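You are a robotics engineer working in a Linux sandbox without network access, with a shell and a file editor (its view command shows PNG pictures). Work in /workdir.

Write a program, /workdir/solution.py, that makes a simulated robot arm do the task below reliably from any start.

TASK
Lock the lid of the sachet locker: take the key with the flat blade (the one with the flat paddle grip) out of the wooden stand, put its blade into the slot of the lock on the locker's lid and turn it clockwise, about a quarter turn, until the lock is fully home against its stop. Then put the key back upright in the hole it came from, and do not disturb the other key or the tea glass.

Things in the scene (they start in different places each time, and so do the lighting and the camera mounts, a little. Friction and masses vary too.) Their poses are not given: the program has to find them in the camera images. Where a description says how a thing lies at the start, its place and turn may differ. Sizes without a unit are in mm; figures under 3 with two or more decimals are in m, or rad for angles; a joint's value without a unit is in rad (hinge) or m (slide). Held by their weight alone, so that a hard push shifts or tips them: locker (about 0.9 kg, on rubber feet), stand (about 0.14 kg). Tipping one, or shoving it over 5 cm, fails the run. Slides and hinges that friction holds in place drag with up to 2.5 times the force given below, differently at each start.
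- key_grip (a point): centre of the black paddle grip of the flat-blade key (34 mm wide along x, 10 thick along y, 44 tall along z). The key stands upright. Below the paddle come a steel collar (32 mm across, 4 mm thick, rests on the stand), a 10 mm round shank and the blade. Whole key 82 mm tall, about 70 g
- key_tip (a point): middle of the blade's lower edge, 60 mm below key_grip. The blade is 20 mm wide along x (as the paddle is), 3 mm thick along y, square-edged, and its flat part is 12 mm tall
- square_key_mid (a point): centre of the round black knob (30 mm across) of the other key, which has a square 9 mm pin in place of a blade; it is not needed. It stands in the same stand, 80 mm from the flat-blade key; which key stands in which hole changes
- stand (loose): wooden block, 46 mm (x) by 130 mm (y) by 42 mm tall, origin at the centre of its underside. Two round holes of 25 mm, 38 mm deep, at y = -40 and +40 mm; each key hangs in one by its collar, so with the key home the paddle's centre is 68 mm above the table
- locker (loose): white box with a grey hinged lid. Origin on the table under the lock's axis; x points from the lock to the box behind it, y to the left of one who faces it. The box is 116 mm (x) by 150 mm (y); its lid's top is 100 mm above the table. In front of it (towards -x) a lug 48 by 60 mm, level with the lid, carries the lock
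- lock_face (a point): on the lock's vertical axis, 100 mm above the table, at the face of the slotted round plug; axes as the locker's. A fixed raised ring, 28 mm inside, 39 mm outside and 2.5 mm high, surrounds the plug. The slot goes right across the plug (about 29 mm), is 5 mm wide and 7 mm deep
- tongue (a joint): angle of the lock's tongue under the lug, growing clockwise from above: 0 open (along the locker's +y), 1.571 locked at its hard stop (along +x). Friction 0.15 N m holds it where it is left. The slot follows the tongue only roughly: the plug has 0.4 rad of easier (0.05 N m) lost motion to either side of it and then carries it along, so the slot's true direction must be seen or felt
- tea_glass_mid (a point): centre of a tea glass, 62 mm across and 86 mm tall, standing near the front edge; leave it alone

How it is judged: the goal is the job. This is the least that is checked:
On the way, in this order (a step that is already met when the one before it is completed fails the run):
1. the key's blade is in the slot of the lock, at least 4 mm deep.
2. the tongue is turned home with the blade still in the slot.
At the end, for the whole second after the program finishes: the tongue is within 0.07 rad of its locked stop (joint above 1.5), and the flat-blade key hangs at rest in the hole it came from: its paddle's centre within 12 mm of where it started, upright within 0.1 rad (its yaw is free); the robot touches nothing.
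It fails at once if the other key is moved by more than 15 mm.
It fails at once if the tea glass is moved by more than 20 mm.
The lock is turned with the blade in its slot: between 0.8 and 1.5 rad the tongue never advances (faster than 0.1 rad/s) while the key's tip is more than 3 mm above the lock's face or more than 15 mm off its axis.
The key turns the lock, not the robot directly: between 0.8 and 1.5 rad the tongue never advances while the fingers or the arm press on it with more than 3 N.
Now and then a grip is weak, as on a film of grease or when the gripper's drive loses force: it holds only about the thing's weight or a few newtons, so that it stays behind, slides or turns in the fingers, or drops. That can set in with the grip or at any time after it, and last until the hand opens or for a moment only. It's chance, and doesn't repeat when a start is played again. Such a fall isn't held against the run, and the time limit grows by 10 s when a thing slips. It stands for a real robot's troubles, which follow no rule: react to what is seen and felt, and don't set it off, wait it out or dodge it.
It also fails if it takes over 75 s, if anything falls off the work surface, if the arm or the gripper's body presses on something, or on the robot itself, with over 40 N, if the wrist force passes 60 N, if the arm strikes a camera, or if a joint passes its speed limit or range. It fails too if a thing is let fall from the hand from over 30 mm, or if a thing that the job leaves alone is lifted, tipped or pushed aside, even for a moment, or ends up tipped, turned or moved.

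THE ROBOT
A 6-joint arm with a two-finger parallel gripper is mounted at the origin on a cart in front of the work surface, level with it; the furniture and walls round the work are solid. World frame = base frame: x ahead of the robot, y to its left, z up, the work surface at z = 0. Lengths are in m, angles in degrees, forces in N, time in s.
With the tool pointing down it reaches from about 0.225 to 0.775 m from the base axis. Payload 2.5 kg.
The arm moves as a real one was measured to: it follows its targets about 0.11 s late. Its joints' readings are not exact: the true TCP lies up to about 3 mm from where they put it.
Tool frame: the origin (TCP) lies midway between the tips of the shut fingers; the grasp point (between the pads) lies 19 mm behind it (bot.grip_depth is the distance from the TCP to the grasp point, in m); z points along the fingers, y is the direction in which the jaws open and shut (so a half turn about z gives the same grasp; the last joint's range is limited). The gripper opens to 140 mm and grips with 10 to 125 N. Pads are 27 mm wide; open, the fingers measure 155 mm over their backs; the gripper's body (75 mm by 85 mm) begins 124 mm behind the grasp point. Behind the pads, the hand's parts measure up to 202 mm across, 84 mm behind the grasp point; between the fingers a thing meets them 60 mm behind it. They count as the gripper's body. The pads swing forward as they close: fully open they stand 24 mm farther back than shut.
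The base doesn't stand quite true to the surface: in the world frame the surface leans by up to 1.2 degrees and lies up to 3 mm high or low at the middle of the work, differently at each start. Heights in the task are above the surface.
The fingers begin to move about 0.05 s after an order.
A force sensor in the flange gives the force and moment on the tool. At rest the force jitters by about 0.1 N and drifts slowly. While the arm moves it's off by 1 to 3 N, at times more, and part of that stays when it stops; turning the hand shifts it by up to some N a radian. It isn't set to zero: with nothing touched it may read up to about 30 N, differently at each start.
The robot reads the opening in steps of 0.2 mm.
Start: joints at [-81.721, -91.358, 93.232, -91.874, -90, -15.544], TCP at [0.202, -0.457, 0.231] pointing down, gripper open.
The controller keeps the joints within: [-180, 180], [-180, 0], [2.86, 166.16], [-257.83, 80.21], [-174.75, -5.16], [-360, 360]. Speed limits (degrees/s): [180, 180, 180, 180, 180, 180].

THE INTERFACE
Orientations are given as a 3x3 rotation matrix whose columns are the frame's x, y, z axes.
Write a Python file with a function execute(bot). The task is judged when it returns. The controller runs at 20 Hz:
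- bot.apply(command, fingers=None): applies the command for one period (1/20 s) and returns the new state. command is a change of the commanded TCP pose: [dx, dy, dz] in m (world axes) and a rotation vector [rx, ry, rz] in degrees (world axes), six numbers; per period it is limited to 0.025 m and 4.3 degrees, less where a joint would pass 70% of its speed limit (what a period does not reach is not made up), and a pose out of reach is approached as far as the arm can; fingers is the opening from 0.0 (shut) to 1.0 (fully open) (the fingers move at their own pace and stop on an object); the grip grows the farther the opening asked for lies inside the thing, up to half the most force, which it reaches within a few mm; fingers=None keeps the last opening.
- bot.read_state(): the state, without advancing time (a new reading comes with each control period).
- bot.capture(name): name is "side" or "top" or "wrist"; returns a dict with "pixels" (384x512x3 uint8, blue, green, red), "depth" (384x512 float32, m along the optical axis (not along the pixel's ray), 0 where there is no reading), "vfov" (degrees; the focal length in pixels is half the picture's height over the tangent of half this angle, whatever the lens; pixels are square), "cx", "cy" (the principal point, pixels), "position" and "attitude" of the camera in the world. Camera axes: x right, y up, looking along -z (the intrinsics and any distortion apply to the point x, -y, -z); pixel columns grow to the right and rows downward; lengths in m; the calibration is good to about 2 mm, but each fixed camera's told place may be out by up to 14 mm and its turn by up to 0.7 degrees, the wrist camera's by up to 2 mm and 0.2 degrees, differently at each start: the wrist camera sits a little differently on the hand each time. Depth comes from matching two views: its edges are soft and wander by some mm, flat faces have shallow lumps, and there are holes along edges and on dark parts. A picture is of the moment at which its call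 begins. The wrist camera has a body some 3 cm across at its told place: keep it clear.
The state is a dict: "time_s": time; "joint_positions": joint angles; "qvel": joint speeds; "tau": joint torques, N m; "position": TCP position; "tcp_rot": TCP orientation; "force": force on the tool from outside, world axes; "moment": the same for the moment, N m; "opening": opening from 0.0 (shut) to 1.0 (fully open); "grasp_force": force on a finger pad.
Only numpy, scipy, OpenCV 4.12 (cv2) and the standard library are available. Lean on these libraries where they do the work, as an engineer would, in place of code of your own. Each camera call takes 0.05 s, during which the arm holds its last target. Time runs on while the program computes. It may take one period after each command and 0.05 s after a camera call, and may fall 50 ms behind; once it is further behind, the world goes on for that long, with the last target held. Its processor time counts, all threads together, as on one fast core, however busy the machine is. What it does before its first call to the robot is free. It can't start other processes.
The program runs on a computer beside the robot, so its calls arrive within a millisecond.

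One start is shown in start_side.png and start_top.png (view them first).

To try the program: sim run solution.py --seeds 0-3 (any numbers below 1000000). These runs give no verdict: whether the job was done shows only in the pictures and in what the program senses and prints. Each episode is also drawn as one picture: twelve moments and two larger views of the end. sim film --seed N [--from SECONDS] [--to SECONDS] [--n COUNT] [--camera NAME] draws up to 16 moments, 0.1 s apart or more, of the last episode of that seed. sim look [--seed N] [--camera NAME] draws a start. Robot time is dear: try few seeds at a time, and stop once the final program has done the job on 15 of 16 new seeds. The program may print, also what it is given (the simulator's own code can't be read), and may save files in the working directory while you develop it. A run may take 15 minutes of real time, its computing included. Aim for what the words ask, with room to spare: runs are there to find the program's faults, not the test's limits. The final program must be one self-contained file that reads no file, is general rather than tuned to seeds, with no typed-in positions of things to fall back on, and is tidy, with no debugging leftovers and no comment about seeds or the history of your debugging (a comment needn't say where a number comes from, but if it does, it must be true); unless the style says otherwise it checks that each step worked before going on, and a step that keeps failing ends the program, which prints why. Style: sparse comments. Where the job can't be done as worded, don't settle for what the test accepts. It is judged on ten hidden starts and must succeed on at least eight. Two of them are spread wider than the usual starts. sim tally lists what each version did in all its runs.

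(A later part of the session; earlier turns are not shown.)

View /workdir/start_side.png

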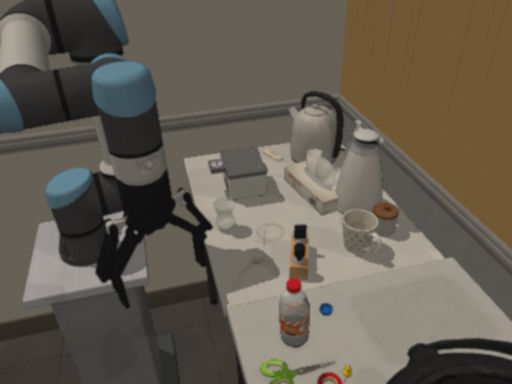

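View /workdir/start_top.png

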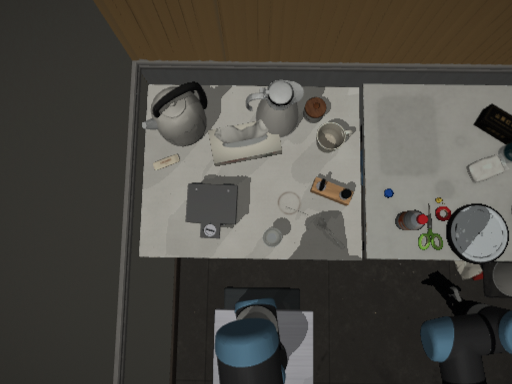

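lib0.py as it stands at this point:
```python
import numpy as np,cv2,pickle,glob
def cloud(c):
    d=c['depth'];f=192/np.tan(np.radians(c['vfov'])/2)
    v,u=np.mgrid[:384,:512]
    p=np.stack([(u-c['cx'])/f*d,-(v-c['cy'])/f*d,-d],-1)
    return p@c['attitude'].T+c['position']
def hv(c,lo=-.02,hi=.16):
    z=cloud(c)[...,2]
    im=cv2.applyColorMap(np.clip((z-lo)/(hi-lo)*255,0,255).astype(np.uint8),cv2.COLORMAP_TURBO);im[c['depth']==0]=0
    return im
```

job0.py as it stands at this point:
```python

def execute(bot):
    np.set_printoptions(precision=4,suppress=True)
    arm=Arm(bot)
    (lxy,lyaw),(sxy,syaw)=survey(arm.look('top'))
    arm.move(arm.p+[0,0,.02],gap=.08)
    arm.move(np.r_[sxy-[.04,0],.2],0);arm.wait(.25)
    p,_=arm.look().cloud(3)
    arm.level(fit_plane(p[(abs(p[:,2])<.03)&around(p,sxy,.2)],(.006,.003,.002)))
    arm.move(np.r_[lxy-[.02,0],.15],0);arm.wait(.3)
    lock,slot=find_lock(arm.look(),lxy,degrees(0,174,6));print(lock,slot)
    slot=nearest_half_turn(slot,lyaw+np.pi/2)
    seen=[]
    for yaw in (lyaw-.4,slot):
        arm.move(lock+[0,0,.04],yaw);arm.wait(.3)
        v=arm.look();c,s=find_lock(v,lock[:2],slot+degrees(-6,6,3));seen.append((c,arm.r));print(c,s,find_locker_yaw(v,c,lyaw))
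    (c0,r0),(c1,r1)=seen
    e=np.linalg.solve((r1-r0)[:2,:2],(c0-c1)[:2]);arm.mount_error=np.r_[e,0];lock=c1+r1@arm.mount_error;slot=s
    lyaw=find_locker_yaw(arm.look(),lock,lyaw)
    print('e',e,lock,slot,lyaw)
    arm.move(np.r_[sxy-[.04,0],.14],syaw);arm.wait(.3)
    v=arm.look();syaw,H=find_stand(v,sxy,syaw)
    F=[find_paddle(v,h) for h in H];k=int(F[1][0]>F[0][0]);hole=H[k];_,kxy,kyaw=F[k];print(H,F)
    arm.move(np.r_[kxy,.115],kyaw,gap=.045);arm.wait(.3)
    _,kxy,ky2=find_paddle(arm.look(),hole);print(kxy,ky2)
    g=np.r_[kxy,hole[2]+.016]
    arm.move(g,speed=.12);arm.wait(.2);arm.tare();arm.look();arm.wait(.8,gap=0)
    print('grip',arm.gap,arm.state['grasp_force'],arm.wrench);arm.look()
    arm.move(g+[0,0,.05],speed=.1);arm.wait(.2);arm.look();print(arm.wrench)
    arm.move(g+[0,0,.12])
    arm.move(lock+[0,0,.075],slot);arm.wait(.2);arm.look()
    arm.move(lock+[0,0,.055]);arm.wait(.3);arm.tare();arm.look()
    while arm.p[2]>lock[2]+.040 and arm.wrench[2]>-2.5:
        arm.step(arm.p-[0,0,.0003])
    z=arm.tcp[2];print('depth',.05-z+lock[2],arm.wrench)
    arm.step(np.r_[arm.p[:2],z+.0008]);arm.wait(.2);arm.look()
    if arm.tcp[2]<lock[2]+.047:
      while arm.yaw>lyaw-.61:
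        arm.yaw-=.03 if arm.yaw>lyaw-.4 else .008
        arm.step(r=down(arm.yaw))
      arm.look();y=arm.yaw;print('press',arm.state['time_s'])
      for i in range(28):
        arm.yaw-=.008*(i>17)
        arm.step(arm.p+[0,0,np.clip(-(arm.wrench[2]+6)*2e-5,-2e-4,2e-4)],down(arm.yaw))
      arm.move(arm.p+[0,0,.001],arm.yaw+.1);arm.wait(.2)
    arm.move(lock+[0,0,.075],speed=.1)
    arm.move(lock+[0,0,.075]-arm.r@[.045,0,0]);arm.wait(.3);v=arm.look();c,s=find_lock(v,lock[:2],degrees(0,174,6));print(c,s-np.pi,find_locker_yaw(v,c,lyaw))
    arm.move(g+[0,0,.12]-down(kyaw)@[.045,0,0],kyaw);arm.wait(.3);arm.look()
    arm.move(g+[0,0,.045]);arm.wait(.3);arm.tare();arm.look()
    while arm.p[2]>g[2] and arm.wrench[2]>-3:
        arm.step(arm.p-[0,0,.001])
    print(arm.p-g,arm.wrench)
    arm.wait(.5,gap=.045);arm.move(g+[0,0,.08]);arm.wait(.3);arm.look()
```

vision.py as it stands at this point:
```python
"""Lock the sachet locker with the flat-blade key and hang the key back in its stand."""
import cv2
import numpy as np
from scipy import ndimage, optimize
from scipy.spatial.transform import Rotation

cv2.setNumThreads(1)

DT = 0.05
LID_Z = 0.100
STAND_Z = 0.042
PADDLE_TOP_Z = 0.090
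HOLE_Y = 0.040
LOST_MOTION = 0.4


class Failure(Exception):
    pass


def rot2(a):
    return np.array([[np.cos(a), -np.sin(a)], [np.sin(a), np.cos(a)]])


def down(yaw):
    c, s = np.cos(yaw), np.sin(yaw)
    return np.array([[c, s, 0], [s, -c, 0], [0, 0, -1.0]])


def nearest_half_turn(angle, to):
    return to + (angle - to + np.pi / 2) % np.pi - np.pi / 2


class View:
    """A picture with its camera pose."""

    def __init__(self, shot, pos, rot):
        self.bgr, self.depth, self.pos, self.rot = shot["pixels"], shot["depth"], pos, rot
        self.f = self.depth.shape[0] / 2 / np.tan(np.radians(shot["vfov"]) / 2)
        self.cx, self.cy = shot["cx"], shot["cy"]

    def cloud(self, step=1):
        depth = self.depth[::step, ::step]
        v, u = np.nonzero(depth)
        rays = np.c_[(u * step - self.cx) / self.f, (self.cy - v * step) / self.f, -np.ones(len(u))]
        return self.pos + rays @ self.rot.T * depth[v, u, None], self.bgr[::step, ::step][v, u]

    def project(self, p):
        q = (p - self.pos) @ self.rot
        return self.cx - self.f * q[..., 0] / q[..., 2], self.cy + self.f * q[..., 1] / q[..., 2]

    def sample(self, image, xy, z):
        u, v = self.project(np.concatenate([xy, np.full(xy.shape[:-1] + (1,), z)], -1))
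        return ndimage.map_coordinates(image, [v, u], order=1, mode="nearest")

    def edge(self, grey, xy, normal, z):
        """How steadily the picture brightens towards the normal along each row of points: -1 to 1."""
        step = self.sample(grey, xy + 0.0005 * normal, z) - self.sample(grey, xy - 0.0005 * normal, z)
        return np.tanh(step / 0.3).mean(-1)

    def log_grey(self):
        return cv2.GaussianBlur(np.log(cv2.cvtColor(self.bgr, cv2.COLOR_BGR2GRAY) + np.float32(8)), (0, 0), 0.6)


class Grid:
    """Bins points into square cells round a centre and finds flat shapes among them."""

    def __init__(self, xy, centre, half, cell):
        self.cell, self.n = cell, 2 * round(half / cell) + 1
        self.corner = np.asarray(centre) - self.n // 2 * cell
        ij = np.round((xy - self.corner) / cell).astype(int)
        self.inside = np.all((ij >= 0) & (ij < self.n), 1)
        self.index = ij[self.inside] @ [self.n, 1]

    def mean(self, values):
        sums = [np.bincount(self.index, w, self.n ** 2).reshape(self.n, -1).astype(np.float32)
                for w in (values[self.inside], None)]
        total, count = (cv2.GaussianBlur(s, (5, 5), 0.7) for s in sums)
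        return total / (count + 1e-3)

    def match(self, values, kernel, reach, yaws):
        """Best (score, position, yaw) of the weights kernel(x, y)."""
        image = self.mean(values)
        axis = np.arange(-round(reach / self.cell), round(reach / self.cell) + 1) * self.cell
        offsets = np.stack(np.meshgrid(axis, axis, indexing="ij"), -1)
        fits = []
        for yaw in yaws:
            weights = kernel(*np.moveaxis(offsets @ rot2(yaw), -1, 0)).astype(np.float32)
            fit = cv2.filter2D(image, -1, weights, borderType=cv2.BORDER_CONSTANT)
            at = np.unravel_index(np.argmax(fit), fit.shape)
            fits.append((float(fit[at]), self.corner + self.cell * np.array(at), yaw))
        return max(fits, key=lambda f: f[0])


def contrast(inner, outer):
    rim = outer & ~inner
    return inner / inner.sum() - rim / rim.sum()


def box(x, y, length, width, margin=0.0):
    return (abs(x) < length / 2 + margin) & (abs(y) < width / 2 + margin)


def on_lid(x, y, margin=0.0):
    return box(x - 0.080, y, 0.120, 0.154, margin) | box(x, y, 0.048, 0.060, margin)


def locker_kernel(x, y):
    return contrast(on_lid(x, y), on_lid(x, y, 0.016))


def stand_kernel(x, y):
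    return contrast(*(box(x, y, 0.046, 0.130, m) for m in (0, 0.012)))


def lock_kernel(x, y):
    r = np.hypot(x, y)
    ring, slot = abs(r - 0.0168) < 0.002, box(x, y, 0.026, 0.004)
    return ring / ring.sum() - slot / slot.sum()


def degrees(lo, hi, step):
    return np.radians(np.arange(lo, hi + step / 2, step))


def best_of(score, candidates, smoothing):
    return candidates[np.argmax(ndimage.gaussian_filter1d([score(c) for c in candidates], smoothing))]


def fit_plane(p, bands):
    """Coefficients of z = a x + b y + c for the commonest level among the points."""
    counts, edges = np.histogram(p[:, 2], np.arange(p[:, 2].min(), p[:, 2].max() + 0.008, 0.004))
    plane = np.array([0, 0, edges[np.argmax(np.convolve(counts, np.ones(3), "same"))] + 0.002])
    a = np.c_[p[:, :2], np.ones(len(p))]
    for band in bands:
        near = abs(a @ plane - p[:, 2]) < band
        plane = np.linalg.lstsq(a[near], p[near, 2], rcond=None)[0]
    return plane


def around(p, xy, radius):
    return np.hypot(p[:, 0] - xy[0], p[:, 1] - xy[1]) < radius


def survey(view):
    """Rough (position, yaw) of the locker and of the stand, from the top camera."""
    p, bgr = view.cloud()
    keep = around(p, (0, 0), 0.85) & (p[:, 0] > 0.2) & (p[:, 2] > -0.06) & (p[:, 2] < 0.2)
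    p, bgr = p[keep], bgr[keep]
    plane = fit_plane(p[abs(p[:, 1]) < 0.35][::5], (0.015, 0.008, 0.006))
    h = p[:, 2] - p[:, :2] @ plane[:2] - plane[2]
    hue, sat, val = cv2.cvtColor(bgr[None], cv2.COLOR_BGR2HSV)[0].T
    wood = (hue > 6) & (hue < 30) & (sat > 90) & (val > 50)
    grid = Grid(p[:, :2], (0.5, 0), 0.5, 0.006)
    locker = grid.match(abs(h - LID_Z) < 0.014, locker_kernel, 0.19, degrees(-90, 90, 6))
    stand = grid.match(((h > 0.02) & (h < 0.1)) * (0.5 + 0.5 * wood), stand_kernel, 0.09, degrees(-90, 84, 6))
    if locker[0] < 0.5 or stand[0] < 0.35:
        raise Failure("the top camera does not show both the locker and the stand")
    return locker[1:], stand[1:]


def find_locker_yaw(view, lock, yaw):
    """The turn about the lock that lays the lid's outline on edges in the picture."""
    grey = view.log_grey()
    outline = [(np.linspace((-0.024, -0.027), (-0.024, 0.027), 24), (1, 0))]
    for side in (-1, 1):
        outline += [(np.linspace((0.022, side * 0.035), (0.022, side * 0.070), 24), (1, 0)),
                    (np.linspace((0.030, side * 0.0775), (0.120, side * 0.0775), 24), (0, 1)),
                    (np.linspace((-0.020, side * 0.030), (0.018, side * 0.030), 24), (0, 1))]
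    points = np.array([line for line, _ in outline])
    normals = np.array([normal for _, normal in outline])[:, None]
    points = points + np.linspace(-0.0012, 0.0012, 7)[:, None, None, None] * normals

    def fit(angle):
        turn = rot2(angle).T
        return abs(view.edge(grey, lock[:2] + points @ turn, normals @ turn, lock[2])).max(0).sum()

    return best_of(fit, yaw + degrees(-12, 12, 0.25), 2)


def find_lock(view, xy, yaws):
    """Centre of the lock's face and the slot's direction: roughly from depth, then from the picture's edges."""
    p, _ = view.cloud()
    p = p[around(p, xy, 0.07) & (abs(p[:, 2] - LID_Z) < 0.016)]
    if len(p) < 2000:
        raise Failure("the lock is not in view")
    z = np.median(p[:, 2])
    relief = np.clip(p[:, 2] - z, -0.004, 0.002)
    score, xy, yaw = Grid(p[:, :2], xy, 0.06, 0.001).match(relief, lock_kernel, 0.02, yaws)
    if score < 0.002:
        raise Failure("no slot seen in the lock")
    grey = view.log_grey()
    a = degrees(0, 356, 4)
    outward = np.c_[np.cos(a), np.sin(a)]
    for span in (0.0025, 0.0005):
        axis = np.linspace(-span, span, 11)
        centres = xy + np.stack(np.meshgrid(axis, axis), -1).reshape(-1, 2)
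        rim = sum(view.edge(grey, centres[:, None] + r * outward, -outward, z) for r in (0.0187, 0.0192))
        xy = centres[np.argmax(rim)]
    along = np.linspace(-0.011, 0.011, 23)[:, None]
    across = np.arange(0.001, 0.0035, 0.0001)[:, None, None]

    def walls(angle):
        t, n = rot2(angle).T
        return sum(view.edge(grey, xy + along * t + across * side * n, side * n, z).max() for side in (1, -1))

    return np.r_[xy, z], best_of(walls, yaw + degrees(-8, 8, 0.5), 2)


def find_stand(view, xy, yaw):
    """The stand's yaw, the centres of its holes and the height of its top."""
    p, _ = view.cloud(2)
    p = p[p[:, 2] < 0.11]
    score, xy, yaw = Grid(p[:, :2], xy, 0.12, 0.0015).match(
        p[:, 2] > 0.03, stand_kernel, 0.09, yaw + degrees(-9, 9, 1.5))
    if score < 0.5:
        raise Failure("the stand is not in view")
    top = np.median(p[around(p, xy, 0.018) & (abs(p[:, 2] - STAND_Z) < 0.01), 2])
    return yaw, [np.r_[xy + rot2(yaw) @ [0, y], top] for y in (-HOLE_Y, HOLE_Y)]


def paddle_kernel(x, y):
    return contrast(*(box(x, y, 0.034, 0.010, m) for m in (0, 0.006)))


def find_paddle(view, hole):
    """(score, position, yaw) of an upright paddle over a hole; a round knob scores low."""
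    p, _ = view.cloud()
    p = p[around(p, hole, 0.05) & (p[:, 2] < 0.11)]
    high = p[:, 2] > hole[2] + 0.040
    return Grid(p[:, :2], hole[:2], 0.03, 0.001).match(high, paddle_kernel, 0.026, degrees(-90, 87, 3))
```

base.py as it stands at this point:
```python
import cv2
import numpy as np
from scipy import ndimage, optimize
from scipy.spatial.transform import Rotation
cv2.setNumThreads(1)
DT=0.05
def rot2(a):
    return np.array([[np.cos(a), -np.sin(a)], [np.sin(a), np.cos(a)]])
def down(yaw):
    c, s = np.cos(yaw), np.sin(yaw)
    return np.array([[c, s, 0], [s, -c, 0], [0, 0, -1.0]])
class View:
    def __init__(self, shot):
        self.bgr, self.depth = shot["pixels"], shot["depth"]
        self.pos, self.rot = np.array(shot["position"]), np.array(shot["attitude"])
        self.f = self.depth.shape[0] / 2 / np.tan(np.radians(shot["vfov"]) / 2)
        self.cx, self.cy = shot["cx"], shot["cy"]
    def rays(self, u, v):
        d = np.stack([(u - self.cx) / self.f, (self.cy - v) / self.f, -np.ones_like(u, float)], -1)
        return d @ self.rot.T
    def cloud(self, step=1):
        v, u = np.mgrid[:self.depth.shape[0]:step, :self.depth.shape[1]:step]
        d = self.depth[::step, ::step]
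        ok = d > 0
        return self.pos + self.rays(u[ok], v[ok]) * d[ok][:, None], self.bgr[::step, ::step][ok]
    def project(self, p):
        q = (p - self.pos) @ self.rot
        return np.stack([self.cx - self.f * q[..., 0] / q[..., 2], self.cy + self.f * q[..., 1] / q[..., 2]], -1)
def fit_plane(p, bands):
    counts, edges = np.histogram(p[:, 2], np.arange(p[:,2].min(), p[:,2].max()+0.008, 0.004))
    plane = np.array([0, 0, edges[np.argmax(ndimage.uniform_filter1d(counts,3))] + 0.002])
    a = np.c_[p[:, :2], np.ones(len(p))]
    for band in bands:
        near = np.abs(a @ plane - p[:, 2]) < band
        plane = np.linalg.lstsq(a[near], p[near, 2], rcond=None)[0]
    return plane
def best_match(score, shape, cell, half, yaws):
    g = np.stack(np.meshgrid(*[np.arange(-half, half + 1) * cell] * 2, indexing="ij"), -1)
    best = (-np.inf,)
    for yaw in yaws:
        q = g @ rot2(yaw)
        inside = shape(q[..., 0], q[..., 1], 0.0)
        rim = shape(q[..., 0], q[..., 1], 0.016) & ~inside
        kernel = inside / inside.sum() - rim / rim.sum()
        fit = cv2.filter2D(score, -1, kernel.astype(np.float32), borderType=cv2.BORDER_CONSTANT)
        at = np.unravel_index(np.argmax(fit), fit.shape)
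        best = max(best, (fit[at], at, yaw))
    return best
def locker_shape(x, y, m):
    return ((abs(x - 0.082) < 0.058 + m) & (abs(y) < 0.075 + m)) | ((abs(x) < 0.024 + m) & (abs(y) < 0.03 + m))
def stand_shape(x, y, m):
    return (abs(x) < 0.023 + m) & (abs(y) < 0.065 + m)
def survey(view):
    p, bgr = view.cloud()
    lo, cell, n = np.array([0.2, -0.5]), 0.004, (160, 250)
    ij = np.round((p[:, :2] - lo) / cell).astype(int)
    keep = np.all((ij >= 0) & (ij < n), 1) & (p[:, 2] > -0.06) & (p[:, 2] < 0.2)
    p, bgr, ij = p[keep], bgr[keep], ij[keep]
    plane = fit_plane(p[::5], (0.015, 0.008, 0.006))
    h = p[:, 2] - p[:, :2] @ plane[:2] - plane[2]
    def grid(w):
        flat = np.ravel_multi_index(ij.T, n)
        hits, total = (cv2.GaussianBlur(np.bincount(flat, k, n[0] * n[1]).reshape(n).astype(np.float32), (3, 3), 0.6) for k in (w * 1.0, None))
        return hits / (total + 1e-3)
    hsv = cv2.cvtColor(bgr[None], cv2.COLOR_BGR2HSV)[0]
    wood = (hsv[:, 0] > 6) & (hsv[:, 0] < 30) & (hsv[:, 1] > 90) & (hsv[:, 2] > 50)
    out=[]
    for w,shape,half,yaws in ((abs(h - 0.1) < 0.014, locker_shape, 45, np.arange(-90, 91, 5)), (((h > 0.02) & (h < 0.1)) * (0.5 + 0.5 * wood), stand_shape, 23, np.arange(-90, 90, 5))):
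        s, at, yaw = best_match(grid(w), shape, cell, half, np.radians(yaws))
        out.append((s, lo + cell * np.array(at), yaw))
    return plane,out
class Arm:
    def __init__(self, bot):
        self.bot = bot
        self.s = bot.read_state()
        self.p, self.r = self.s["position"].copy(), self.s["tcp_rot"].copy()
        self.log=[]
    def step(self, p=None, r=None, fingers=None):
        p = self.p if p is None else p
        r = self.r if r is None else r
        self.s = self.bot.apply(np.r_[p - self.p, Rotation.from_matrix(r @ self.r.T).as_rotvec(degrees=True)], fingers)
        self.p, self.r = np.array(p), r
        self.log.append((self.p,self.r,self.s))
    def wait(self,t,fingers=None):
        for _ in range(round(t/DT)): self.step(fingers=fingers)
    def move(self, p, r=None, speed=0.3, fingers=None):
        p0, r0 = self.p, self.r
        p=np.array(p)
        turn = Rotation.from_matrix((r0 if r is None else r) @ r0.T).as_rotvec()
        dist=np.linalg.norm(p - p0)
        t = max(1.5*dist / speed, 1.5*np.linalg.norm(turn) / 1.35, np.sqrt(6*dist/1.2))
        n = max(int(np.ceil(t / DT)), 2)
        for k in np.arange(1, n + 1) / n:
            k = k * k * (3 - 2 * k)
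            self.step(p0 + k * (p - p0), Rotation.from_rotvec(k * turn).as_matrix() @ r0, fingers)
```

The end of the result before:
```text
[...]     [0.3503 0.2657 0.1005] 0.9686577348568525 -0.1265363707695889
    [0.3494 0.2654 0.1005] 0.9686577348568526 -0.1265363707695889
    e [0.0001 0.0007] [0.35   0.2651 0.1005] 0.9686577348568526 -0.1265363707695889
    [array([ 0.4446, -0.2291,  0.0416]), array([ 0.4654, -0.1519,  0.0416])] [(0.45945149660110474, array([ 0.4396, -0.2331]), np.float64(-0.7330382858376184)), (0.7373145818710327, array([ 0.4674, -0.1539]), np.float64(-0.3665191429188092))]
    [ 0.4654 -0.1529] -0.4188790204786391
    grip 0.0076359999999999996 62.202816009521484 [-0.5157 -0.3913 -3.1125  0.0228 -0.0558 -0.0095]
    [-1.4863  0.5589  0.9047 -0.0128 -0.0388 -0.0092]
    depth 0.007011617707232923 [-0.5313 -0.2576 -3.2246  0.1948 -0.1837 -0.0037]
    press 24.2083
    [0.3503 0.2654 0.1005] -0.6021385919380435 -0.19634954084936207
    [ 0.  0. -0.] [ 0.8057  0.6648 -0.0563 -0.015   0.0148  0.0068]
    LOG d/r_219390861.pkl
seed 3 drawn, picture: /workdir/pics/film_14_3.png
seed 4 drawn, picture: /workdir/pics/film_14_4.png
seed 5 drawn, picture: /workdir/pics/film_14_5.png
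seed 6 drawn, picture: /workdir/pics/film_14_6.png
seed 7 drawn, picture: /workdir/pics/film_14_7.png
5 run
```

```bash
cd /workdir; cat > plot.py <<'E'
import sys
from lib0 import *
ims=[]
for f in sys.argv[3:]:
    log,sh=pickle.load(open(f,'rb'))
    t=np.array([s['time_s'] for _,_,s in log]);S=[s for _,_,s in log]
    W=np.array([(np.array([s['force'],s['moment']])@s['tcp_rot']).ravel() for s in S])
    t0,t1=float(sys.argv[1]),float(sys.argv[2]);m=(t>=t0)&(t<=t1)
    W=W-W[m][0]
    yaw=np.array([np.arctan2(s['tcp_rot'][1,0],s['tcp_rot'][0,0]) for s in S])
    im=np.full((380,1500,3),255,np.uint8)
    for k in range(-4,5):cv2.line(im,(0,190-k*45),(1500,190-k*45),(200,200,200) if k else (0,0,0),1)
    for k in range(int(t0)+1,int(t1)+1):
        x=int((k-t0)/(t1-t0)*1500);cv2.line(im,(x,0),(x,380),(220,220,220));cv2.putText(im,str(k),(x,375),0,.4,(0,0,0))
    for i,(n,v,u,c) in enumerate((('Mz .1',W[:,5],.1,(0,0,255)),('Mx .3',W[:,3],.3,(0,160,0)),('My .3',W[:,4],.3,(255,0,0)),('Fz 2',W[:,2],2,(0,170,220)),('yaw .4',yaw,.4,(0,0,0)),('gap 4',np.array([s['opening']*140 for s in S]),4,(200,0,200)),('z 5cm',np.array([s['position'][2] for s in S]),.05,(150,150,0)))):
        cv2.polylines(im,[np.c_[(t[m]-t0)/(t1-t0)*1500,190-v[m]/u*45].astype(np.int32)],False,c,1,cv2.LINE_AA);cv2.putText(im,n,(10+90*i,15),0,.5,c)
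    ims.append(im)
cv2.imwrite('m.png',np.vstack(ims))
E
python3 plot.py 16.5 27 d/r_219314826.pkl d/r_219324634.pkl d/r_219318659.pkl d/r_219327650.pkl d/r_219390861.pkl
```

View /workdir/m.png

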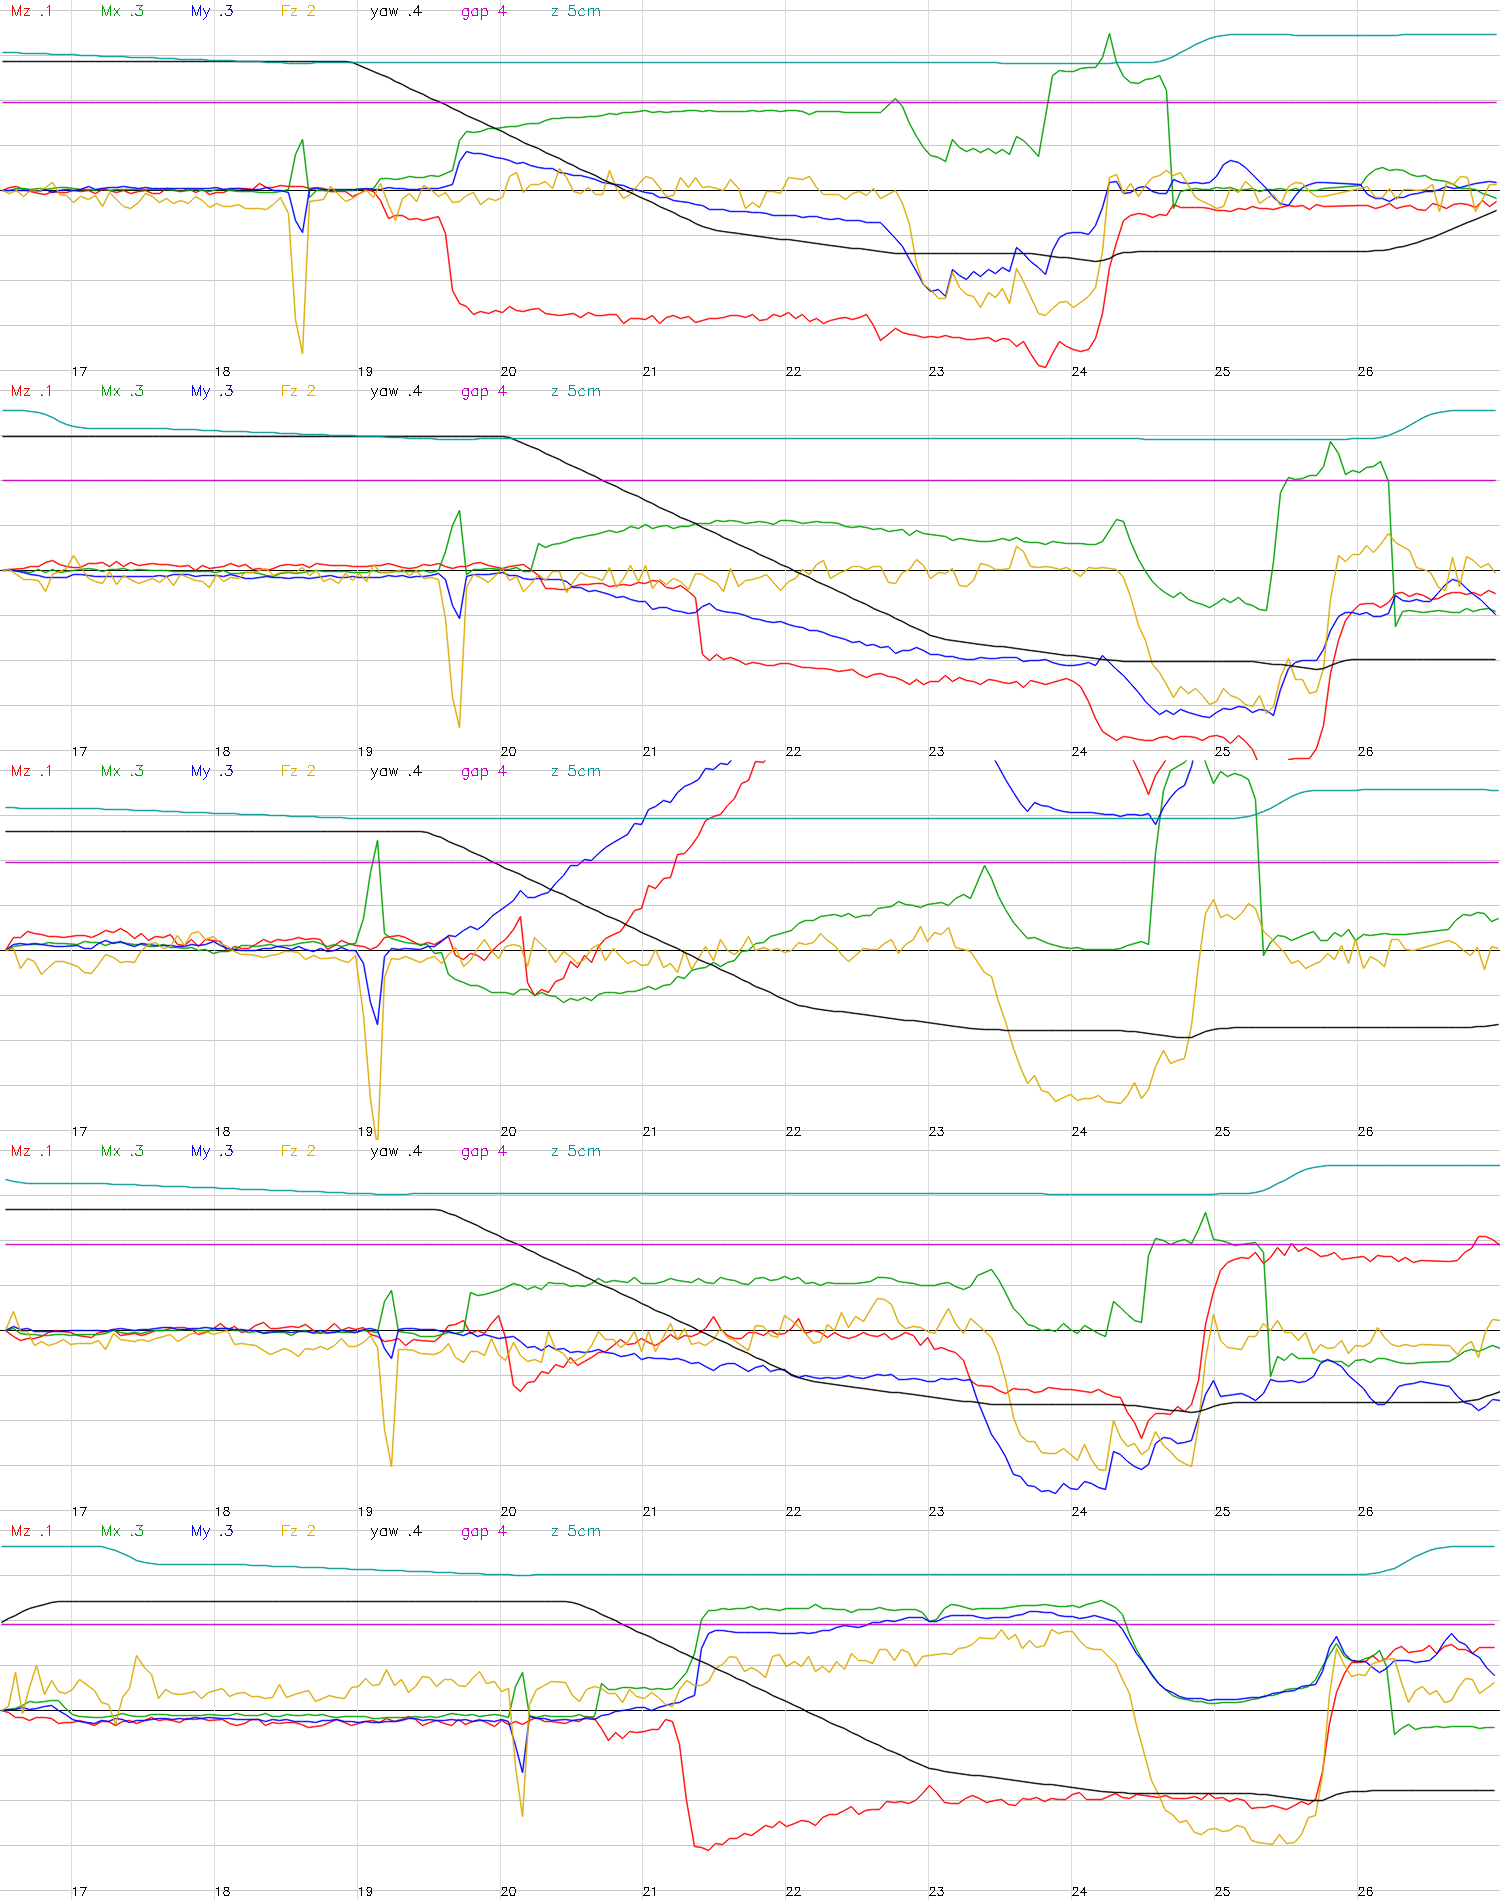

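```bash
cd /workdir; cat > t5.py <<'E'
import pickle,glob,time,sys
from vision import *
V=lambda c:View(c,c['position'],c['attitude'])
for f in 'd/r_219314826.pkl d/r_219324634.pkl d/r_219318659.pkl d/r_219327650.pkl d/r_219390861.pkl'.split():
    log,sh=pickle.load(open(f,'rb'));sh=[s for s in sh if s[0]=='wrist']
    v=V(sh[3][2]);c,s=find_lock(v,sh[3][1]['position'][:2],degrees(0,174,6));y=find_locker_yaw(v,c,-.1)
    out=[]
    for i in (12,13,14):
        st=sh[i][1];yy=find_locker_yaw(V(sh[i][2]),c,y);out+=[yy-y,np.arctan2(st['tcp_rot'][1,0],st['tcp_rot'][0,0])-yy]
    print(np.round(out,3))
E
python3 t5.py
python3 - <<'E'
s=open('job0.py').read()
a=s.index("      for i in range(28)")
s=s[:a]+'''      for F in (-1,3,6,9,12,6,-1):
        rec=[]
        for i in range(22):
          arm.yaw-=.005*(i>8)
          p=arm.p+[0,0,np.clip(-(arm.wrench[2]+F)*2e-5,-1e-4,1e-4)];p[2]=np.clip(p[2],z-.003,z+.001)
          arm.step(p,down(arm.yaw));rec.append(arm.wrench)
        print(F,np.mean(rec[-5:],0),'dz',(arm.tcp[2]-z)*1e3,(arm.p[2]-z)*1e3,arm.yaw-lyaw)
      arm.move(arm.p+[0,0,.01],arm.yaw+.1);arm.wait(.3);print(arm.wrench)
'''
open('job1.py','w').write(s)
E
cat vision.py motion.py job1.py wrap.py > e2.py; sim run e2.py --seeds 3-4
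```

```text
[ 0.004  1.091 -0.004 -0.592 -0.083 -0.51 ]
[ 0.004  1.379 -0.009 -0.591 -0.074 -0.523]
[ 0.004  1.147 -0.017 -0.582 -0.061 -0.535]
[ 0.     1.125 -0.004 -0.591 -0.074 -0.518]
[ 0.004  1.09   0.07  -0.666 -0.135 -0.458]
seed 3: ran (32.37 s, 0.82 s of it while the program computed)
  peaks (forces smoothed over 0.04 s; joint_speed as a share of its limit): {'wrist_N': 12.55, 'joint_speed': 0.43}
  printed:
    [0.3676 0.218  0.1007] 1.143190660056286
    [0.3678 0.2179 0.1008] 1.1519173063162573 0.04799655442984406
    [0.3675 0.2176 0.1006] 1.1431906600562858 0.04799655442984406
    e [0.0001 0.0003] [0.3678 0.2176 0.1006] 1.1431906600562858 0.04799655442984406
    [array([ 0.4235, -0.085 ,  0.0422]), array([ 0.4235, -0.005 ,  0.0422])] [(0.7918336987495422, array([ 0.4265, -0.084 ]), np.float64(0.0)), (0.47444164752960205, array([ 0.4205, -0.008 ]), np.float64(-0.05235987755982989))]
    [ 0.4255 -0.084 ] 0.0
    grip 0.007802000000000001 62.171534299850464 [-0.2302  0.1491 -2.6324 -0.0131  0.0089 -0.0047]
    [-0.0119 -0.2979  0.9729 -0.0011  0.0093 -0.0013]
    depth 0.006907857130058939 [ 0.0917  0.1147 -4.7011  0.2444 -0.2056  0.0069]
    press 22.775
    -1 [ 2.3861 -5.5579  0.4817  0.63   -0.3604 -0.3195] dz 0.7540442259770519 0.8215705926983286 -0.6778058943735593
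    3 [ 2.2763 -6.0348 -2.2562  0.6864 -0.4272 -0.3528] dz 0.5611078807960246 0.31317103973918514 -0.7428058943735594
    6 [ 2.8653 -6.4546 -4.4232  0.835  -0.2741 -0.3553] dz 0.10789031358102164 -0.3609880587225889 -0.8078058943735594
    9 [ 2.1978 -6.2377 -8.4435  0.7689 -0.6284 -0.4009] dz -0.18544238927117873 -0.8734687035296673 -0.8728058943735595
    12 [  1.4562  -5.9272 -10.5515   0.7091  -0.8638  -0.4295] dz -0.5965731148428188 -1.4498934727034396 -0.9378058943735595
    6 [ 2.0434 -6.9511 -7.0099  0.904  -0.4092 -0.3746] dz -0.2557464695558953 -0.8184825843001453 -1.0028058943735596
    -1 [ 2.9297 -6.7324  1.3836  0.6449 -0.3466 -0.3212] dz 0.20552190275396898 0.19815951136159526 -1.067805894373559
    [ 3.735  -5.0048  0.4713  0.0146  0.0493 -0.0446]
    LOG d/r_219568001.pkl
seed 4: ran (33.52 s, 0.52 s of it while the program computed)
  peaks (forces smoothed over 0.04 s; joint_speed as a share of its limit): {'wrist_N': 10.84, 'joint_speed': 0.44}
  printed:
    [0.4659 0.2418 0.1012] 1.1955505376161157
    [0.4659 0.2414 0.1013] 1.1868238913561444 -0.2007128639793479
    [0.4654 0.2417 0.1013] 1.1868238913561444 -0.1963495408493621
    e [-0.0003  0.0002] [0.4655 0.2414 0.1013] 1.1868238913561444 -0.1963495408493621
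    [array([ 0.4886, -0.1224,  0.0423]), array([ 0.4844, -0.0426,  0.0423])] [(0.4515519440174103, array([ 0.4886, -0.1284]), np.float64(0.47123889803846897)), (0.817513108253479, array([ 0.4844, -0.0426]), np.float64(0.0))]
    [ 0.4834 -0.0436] 0.0
    grip 0.007968 62.13045001029968 [ 0.0056  0.3247 -2.3415 -0.036  -0.0085  0.0038]
    [-0.181   0.4351  1.1176 -0.0111 -0.0046 -0.004 ]
    depth 0.007150346910703806 [-0.0883 -0.3435 -5.545   0.3021 -0.2113 -0.0088]
    press 23.9167
    -1 [-5.8802  9.7935  1.4264  0.3867 -0.6064 -0.3831] dz 0.7549528983826215 0.8559100250435103 -0.6818265677944949
    3 [-6.0168  9.0281 -2.5826  0.4813 -0.6799 -0.429 ] dz 0.562970152424791 0.30999779354121126 -0.746826567794495
    6 [-5.5285  9.2292 -6.096   0.6088 -0.5564 -0.4466] dz 0.36650339879443217 -0.1890109527670214 -0.8118265677944949
    9 [-5.0195 10.1096 -7.271   0.5763 -0.7499 -0.4861] dz 0.06536274957094634 -0.7066341059009662 -0.8768265677944935
    12 [ -5.9161  10.6892 -10.2384   0.4066  -1.1088  -0.5291] dz -0.4770972192374989 -1.532323585599099 -0.9418265677944921
    6 [-5.1275  9.9464 -6.4367  0.6484 -0.7074 -0.4748] dz -0.1833726096284738 -0.9070170116434184 -1.0068265677944908
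    -1 [-3.6726 11.6644 -0.0297  0.3798 -0.572  -0.4336] dz 0.2521105649041233 0.26725233903285295 -1.0718265677944894
    [-3.1031 13.8461  0.4781 -0.3614 -0.109  -0.109 ]
    LOG d/r_219576182.pkl
seed 3 drawn, picture: /workdir/pics/film_16_3.png
seed 4 drawn, picture: /workdir/pics/film_16_4.png
2 run
```

```bash
cd /workdir; cat > t6.py <<'E'
import pickle,glob,time,sys
from vision import *
np.set_printoptions(precision=2,suppress=True)
for f in 'd/r_219314826.pkl d/r_219324634.pkl d/r_219318659.pkl d/r_219327650.pkl d/r_219390861.pkl'.split():
    log,sh=pickle.load(open(f,'rb'));sh=[s for s in sh if s[0]=='wrist']
    W=lambda i:(np.array([sh[i][1]['force'],sh[i][1]['moment']])@sh[i][1]['tcp_rot']).ravel()
    print(W(2)-W(3),W(14)-W(11))
cv2.imwrite('m.png',np.vstack([np.hstack([sh[i][2]['pixels'] for i in r]) for r in ((2,3,12),(13,14,15))]))
E
python3 t6.py
```

View /workdir/m.png

```text
[ 4.71 -3.76  0.74  0.    0.06 -0.04] [ 4.68 -3.46 -0.12  0.01  0.05 -0.03]
[-6.69  8.91 -0.77 -0.22 -0.21 -0.05] [-5.17 10.72 -0.05 -0.26 -0.16 -0.06]
[21.65  1.38 -0.6  -0.06  1.34  0.68] [23.74 -1.03  0.45  0.07  1.53  0.83]
[-12.66   6.46  -0.41  -0.14  -0.35   0.21] [-12.14   7.94  -0.03  -0.18  -0.34   0.17]
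[12.82  4.16  0.66 -0.12  0.32  0.15] [15.47  2.83  0.13 -0.08  0.39  0.16]
```

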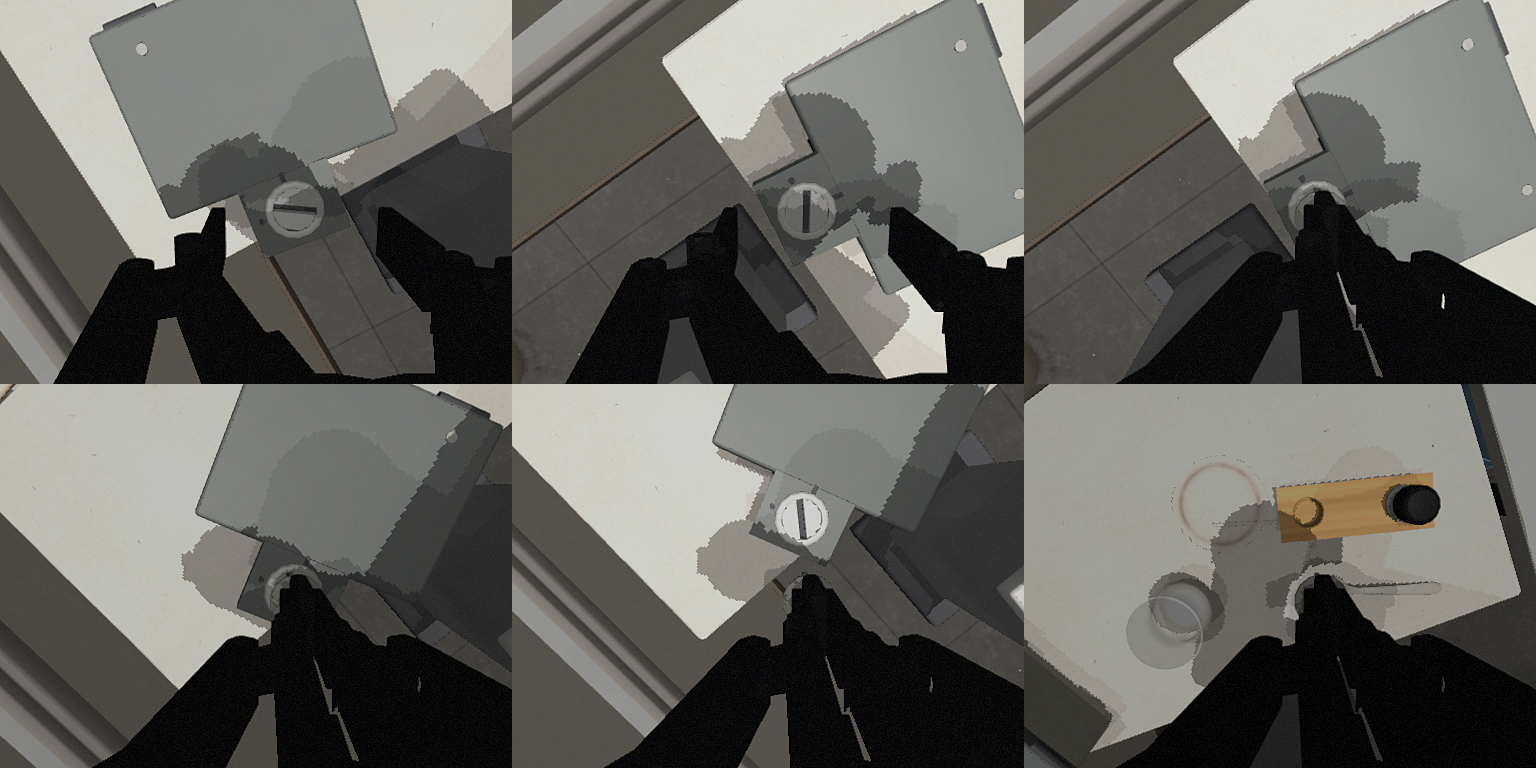

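```bash
cd /workdir; python3 - <<'E'
s=open('vision.py').read()
a=s.index('def find_locker_yaw');b=s.index('def find_lock(')
s=s[:a]+'''def find_locker_yaw(view, lock, yaw):
    """The locker's yaw, from the directions of the lid's edges: roughly in depth, then in the picture."""
    outline = [(np.linspace((-0.024, -0.027), (-0.024, 0.027), 16), (1, 0))]
    for side in (-1, 1):
        outline += [(np.linspace((0.022, side * 0.035), (0.022, side * 0.070), 16), (1, 0)),
                    (np.linspace((0.030, side * 0.0775), (0.120, side * 0.0775), 16), (0, -side)),
                    (np.linspace((-0.020, side * 0.030), (0.018, side * 0.030), 16), (0, -side))]
    points = np.array([line for line, _ in outline])
    inward = np.array([normal for _, normal in outline])[:, None]
    height = view.points()[..., 2] - lock[2]
    lid = np.where(height > 0.01, 0.0, np.where(height > -0.008, 1.0, -1.0)) * (view.depth > 0)
    grey = view.log_grey()

    def covers_lid(angle):
        band = np.array([-7, -4, -1.5, 1.5, 4, 7])[:, None, None, None] / 1000
        seen = view.sample(lid, lock[:2] + (points + band * inward) @ rot2(angle).T, lock[2])
        return seen[3:].sum() - seen[:3].sum()

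    def on_edges(angle):
        turn = rot2(angle).T
        lines = lock[:2] + (points + np.linspace(-0.004, 0.004, 27)[:, None, None, None] * inward) @ turn
        return (view.edge(grey, lines, inward @ turn, lock[2]) ** 2).max(0).sum()

    yaw = best_of(covers_lid, yaw + degrees(-20, 20, 1), 1)
    return best_of(on_edges, yaw + degrees(-3, 3, 0.25), 1.5)


'''+s[b:]
a=s.index('    def cloud');b=s.index('    def project')
s=s[:a]+'''    def rays(self, u, v):
        return np.stack([(u - self.cx) / self.f, (self.cy - v) / self.f, -np.ones_like(u)], -1) @ self.rot.T

    def points(self, step=1):
        v, u = np.mgrid[:self.depth.shape[0]:step, :self.depth.shape[1]:step]
        return self.pos + self.rays(u, v) * self.depth[::step, ::step, None]

    def cloud(self, step=1):
        valid = self.depth[::step, ::step] > 0
        return self.points(step)[valid], self.bgr[::step, ::step][valid]

'''+s[b:]
s=s.replace('''[v, u], order=1, mode="nearest")''','''[v, u], order=1)''')
open('vision.py','w').write(s)
E
python3 t5.py
cat > t7.py <<'E'
import pickle,glob,time,sys
from vision import *
np.set_printoptions(precision=1,suppress=True,linewidth=200)
for f in 'd/r_219314826.pkl d/r_219324634.pkl d/r_219318659.pkl d/r_219390861.pkl'.split():
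    log,sh=pickle.load(open(f,'rb'));sh=[s for s in sh if s[0]=='wrist']
    print(f)
    for i in range(8,17):
        n,st,c=sh[i];R=st['tcp_rot']
        v=View(c,(c['position']-st['position'])@R,R.T@c['attitude'])
        p,_=v.cloud();p=p[(abs(p[:,1])<.005)&(p[:,2]>-.06)&(p[:,2]<.02)]
        prof=[]
        for x in np.arange(-.018,.02,.003):
            z=p[abs(p[:,0]-x)<.0015,2];prof.append(np.percentile(z,65) if len(z)>5 else np.nan)
        g=cv2.cvtColor(v.bgr,cv2.COLOR_BGR2GRAY).astype(np.float32)
        xs=np.arange(.035,.005,-.0001)
        xy=np.stack(np.meshgrid(xs,np.linspace(-.002,.002,5),indexing='ij'),-1)
        row=v.sample(g,xy,.012).mean(1)
        lg=ndimage.gaussian_filter1d(np.log(row+8),3,order=1)
        print(i,np.array(prof)*1e3,'%.1f %d %d'%(xs[np.argmin(lg)]*1e3,row[np.argmin(lg)-20],row[-30:].mean()))
E
python3 t7.py
```

```text
[ 0.004  1.095  0.    -0.592 -0.083 -0.506]
[ 0.     1.387 -0.004 -0.591 -0.07  -0.523]
[ 0.     1.156 -0.004 -0.591 -0.057 -0.535]
[ 0.     1.125 -0.009 -0.587 -0.083 -0.51 ]
[-0.004  1.104 -0.393 -0.199 -0.393 -0.196]
d/r_219314826.pkl
8 [  nan -46.1 -50.2 -41.8 -38.1 -35.3 -37.  -35.6 -40.5 -37.4 -32.5 -27.4   5.3] 16.6 87 12
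9 [  nan   nan   nan -39.6 -40.1 -34.1 -37.2 -37.4 -35.7 -32.9 -33.2  -9.6 -12.1] 16.7 73 10
10 [  nan   nan -45.8 -44.3 -48.6 -37.1 -42.3 -37.7 -40.1 -33.3 -32.2  -9.7  -7.3] 16.7 112 19
11 [  nan   nan -42.1 -42.3 -42.6 -36.6 -33.7 -34.4 -35.4 -33.1 -32.6 -20.  -13.6] 16.7 111 19
12 [  nan   nan -43.7 -44.2 -38.9 -43.2 -43.7 -35.5 -34.5 -33.2 -32.4 -19.6 -10.2] 16.7 99 19
13 [  nan   nan -43.6 -40.3 -39.1 -36.  -36.1 -36.6 -37.2 -32.9 -32.5 -25.5  -8.1] 16.7 99 16
14 [  nan   nan -43.1 -41.9 -44.4 -35.9 -35.1 -33.7 -33.8 -33.4 -32.8 -16.6 -14.4] 16.9 78 17
15 [  nan   nan -38.3 -41.4 -39.5 -42.9 -36.8 -37.  -35.2 -33.  -32.5 -17.1 -12. ] 16.7 94 12
16 [  nan -41.3 -43.  -42.  -40.  -37.  -36.2 -33.9 -33.3 -35.4 -33.1 -23.9 -12. ] 16.7 73 11
d/r_219324634.pkl
8 [  nan   nan -44.6 -41.5 -37.1 -34.  -35.2 -34.2 -34.1 -33.7 -32.5 -30.9  -4. ] 17.5 77 17
9 [  nan   nan -38.  -38.1 -36.8 -34.  -33.  -35.5 -33.3 -33.3 -32.8 -29.1  -9.9] 17.5 74 17
10 [  nan   nan -43.4 -45.8 -34.1 -33.2 -33.5 -33.7 -32.6 -32.9 -33.2 -30.9 -11.4] 17.4 126 25
11 [  nan   nan -52.6 -39.6 -35.7 -34.4 -36.9 -33.7 -34.4 -33.3 -36.2 -30.2  -9.1] 17.4 119 23
12 [  nan   nan -36.8 -37.7 -34.9 -36.6 -37.8 -34.6 -33.9 -34.5 -33.  -29.8 -11.3] 17.4 103 23
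13 [  nan   nan -51.2 -39.3 -36.9 -34.8 -33.9 -35.7 -33.6 -33.3 -32.6 -30.6  -9. ] 17.3 125 23
14 [  nan   nan -38.2 -37.6 -37.1 -35.  -35.2 -34.8 -34.9 -33.7 -32.8 -30.6 -11.2] 17.4 137 31
15 [  nan   nan -50.4 -40.5 -38.1 -34.7 -33.9 -34.6 -37.8 -33.4 -32.8 -31.1 -10.7] 17.5 101 22
16 [  nan   nan -45.2 -38.4 -35.9 -36.6 -39.2 -39.5 -34.5 -33.6 -32.8 -30.3 -10.6] 17.5 78 18
d/r_219318659.pkl
8 [  nan   nan   nan -50.1 -42.9 -39.3 -36.6 -34.9 -35.4 -36.5 -32.6 -31.6  -9.2] 18.5 122 9
9 [  nan   nan -48.1 -44.4 -40.3 -36.4 -36.5 -37.1 -38.7 -34.  -32.4 -31.4 -16.9] 18.6 90 9
10 [  nan   nan -48.4 -46.8 -39.4 -37.  -36.4 -37.6 -40.5 -42.8 -33.2 -31.1 -10.4] 18.5 151 14
11 [  nan   nan -48.8 -47.4 -40.8 -37.6 -35.  -36.1 -36.  -35.2 -32.9 -31.  -12.1] 18.5 133 15
12 [  nan   nan -49.6 -46.1 -41.4 -39.6 -36.  -36.7 -36.8 -35.5 -32.6 -31.2  -9.3] 18.5 116 15
13 [  nan   nan   nan -46.2 -41.4 -38.6 -38.9 -41.1 -36.7 -35.6 -32.8 -31.5 -17.3] 18.7 166 11
14 [  nan   nan -40.1 -42.1 -40.5 -40.  -35.8 -40.  -38.1 -34.6 -34.  -31.3 -19.3] 18.7 138 9
15 [  nan   nan -42.6 -49.8 -38.4 -38.  -34.9 -34.6 -41.  -35.5 -33.1 -31.4 -20.2] 18.4 194 11
16 [  nan   nan -48.2 -47.3 -45.1 -35.7 -39.4 -35.7 -34.5 -34.6 -33.  -30.7  -6.9] 18.7 92 9
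d/r_219390861.pkl
8 [  nan -39.  -38.  -38.1 -36.  -34.8 -36.3 -34.6 -38.7 -40.1 -31.7 -30.9 -11.7] 18.4 81 7
9 [  nan   nan -47.5 -49.8 -34.  -33.6 -35.6 -35.7 -38.8 -34.3 -32.  -31.1 -10.3] 18.4 52 6
10 [  nan -37.1 -34.  -37.9 -34.9 -35.  -36.3 -41.6 -33.4 -32.6 -32.  -31.2 -12.5] 18.4 132 15
11 [  nan -47.4 -39.4 -37.2 -35.9 -36.1 -37.7 -37.8 -43.8 -32.9 -32.  -31.2 -14.4] 18.4 116 14
12 [  nan -33.3 -40.7 -42.9 -34.2 -34.9 -37.1 -39.9 -34.4 -33.  -32.1 -30.8  -9. ] 18.3 128 13
13 [  nan -46.3 -41.3 -37.4 -36.1 -38.  -41.1 -35.1 -35.5 -32.9 -32.1 -31.3 -13.3] 18.4 76 10
14 [  nan -34.8 -48.1 -37.1 -34.1 -34.3 -36.7 -37.2 -36.5 -32.9 -32.2 -31.5 -14.5] 18.5 76 11
15 [  nan -52.  -41.9 -37.4 -39.9 -34.4 -33.7 -34.5 -33.2 -40.1 -32.2 -31.2 -11.8] 18.3 132 7
16 [  nan -46.8 -39.8 -36.3 -35.4 -35.1 -37.8 -44.5 -34.5 -33.8 -32.2 -31.  -10.3] 18.5 52 7
```

```bash
cd /workdir; python3 - <<'E'
s=open('job0.py').read()
a=s.index("      while arm.yaw>lyaw-.61")
s=s[:a]+'''      def st(dy,F):
          arm.yaw+=dy
          p=arm.p+[0,0,np.clip(-(arm.wrench[2]+F)*3e-5,-2e-4,2e-4)];p[2]=np.clip(p[2],z-.002,z+.001)
          arm.step(p,down(arm.yaw));return arm.wrench
      for i in range(18):st(-.03,-1)
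      for mode,F in (('s',-1),('s',5),('s',8),('s',11),('f',11),('f',8),('h',8),('h',4),('f',4),('h',-1)):
        for i in range(9):w0=st(0,F)
        y0=arm.yaw
        seq={'s':[-.015]*9,'f':[-.07]*2,'h':[.07]*3+[0]+[-.07]*5}[mode]+[0]*4
        rec=np.array([st(d,F) for d in seq])
        ly=find_locker_yaw(arm.look(),lock,lyaw)
        print(mode,F,'key %.3f locker %.3f rel %.3f'%(arm.yaw-y0,ly-lyaw,arm.yaw-ly),rec[:,5].min(),rec[-1],'dz',(arm.tcp[2]-z)*1e3);lyaw=ly
        if arm.yaw-ly<-.55:break
      arm.move(arm.p+[0,0,.01],arm.yaw+.1);arm.wait(.3);print(arm.wrench)
'''
open('job1.py','w').write(s)
E
cat vision.py motion.py job1.py wrap.py > e2.py; sim run e2.py --seeds 7
```

```text
seed 7: ran (32.58 s, 0.63 s of it while the program computed)
  peaks (forces smoothed over 0.04 s; joint_speed as a share of its limit): {'wrist_N': 10.71, 'joint_speed': 0.44}
  printed:
    [0.3499 0.2659 0.1005] 0.9773843811168245
    [0.3503 0.2657 0.1004] 0.9773843811168241 -0.1265363707695889
    [0.3493 0.2654 0.1005] 0.9686577348568525 -0.13089969389957473
    e [0.     0.0008] [0.35   0.265  0.1005] 0.9686577348568525 -0.13089969389957473
    [array([ 0.4446, -0.2306,  0.0416]), array([ 0.4654, -0.1534,  0.0416])] [(0.4683118164539337, array([ 0.4506, -0.2296]), np.float64(-1.0995574287564276)), (0.7641040682792664, array([ 0.4664, -0.1534]), np.float64(-0.3665191429188092))]
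    [ 0.4664 -0.1534] -0.4188790204786391
    grip 0.0076359999999999996 62.19842076301575 [ 0.0953  0.2549 -2.0894 -0.0022 -0.0481 -0.0014]
    [-0.3635  0.7304  1.4029 -0.0098 -0.0161 -0.0042]
    depth 0.0070085202049992995 [ 0.2212 -0.44   -3.9286  0.202  -0.1785  0.0043]
    s -1 key -0.135 locker -0.026 rel 0.451 -0.2776084192627707 [ 6.4104  2.5616  0.6847  0.6984  0.537  -0.2486] dz 0.9344071629630579
    s 5 key -0.135 locker 0.004 rel 0.311 -0.2685879830158351 [ 6.0299  2.9473 -4.7565  0.6784 -0.2498 -0.2309] dz 0.6598799449991644
    s 8 key -0.135 locker 0.000 rel 0.176 -0.2532890864840657 [ 6.6248  3.7347 -7.8236  0.6181 -0.429  -0.2136] dz 0.2866207684651678
    s 11 key -0.135 locker 0.000 rel 0.041 -0.23510122731057223 [  6.9309   3.5818 -11.2739   0.3919  -0.7865  -0.2194] dz -0.20252173814774843
    f 11 key -0.140 locker -0.004 rel -0.094 -0.2466576232627656 [  8.5962   3.4944 -10.554    0.3152  -0.7446  -0.2043] dz -0.1821743859786451
    f 8 key -0.140 locker 0.000 rel -0.234 -0.2298385203671102 [10.1948  3.3977 -8.2137  0.401  -0.5216 -0.1877] dz -0.10955409593327303
    h 8 key -0.140 locker 0.000 rel -0.374 -0.2264220193307878 [12.5731  2.7362 -8.0785  0.3958  0.146  -0.1829] dz -0.24516234791768787
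    h 4 key -0.140 locker 0.000 rel -0.514 -0.21118731025601015 [14.8933  1.4841 -3.5275  0.6492  0.2649 -0.1791] dz -0.03234115032782481
    f 4 key -0.140 locker -0.039 rel -0.615 -0.2670839362367735 [14.4856 -0.0279 -3.9736  0.8124  0.0688 -0.1977] dz -0.035966205388732186
    [16.0451  2.9296  0.0983 -0.0765  0.4082  0.1534]
    LOG d/r_219797343.pkl
seed 7 drawn, picture: /workdir/pics/film_17_7.png
1 run
```

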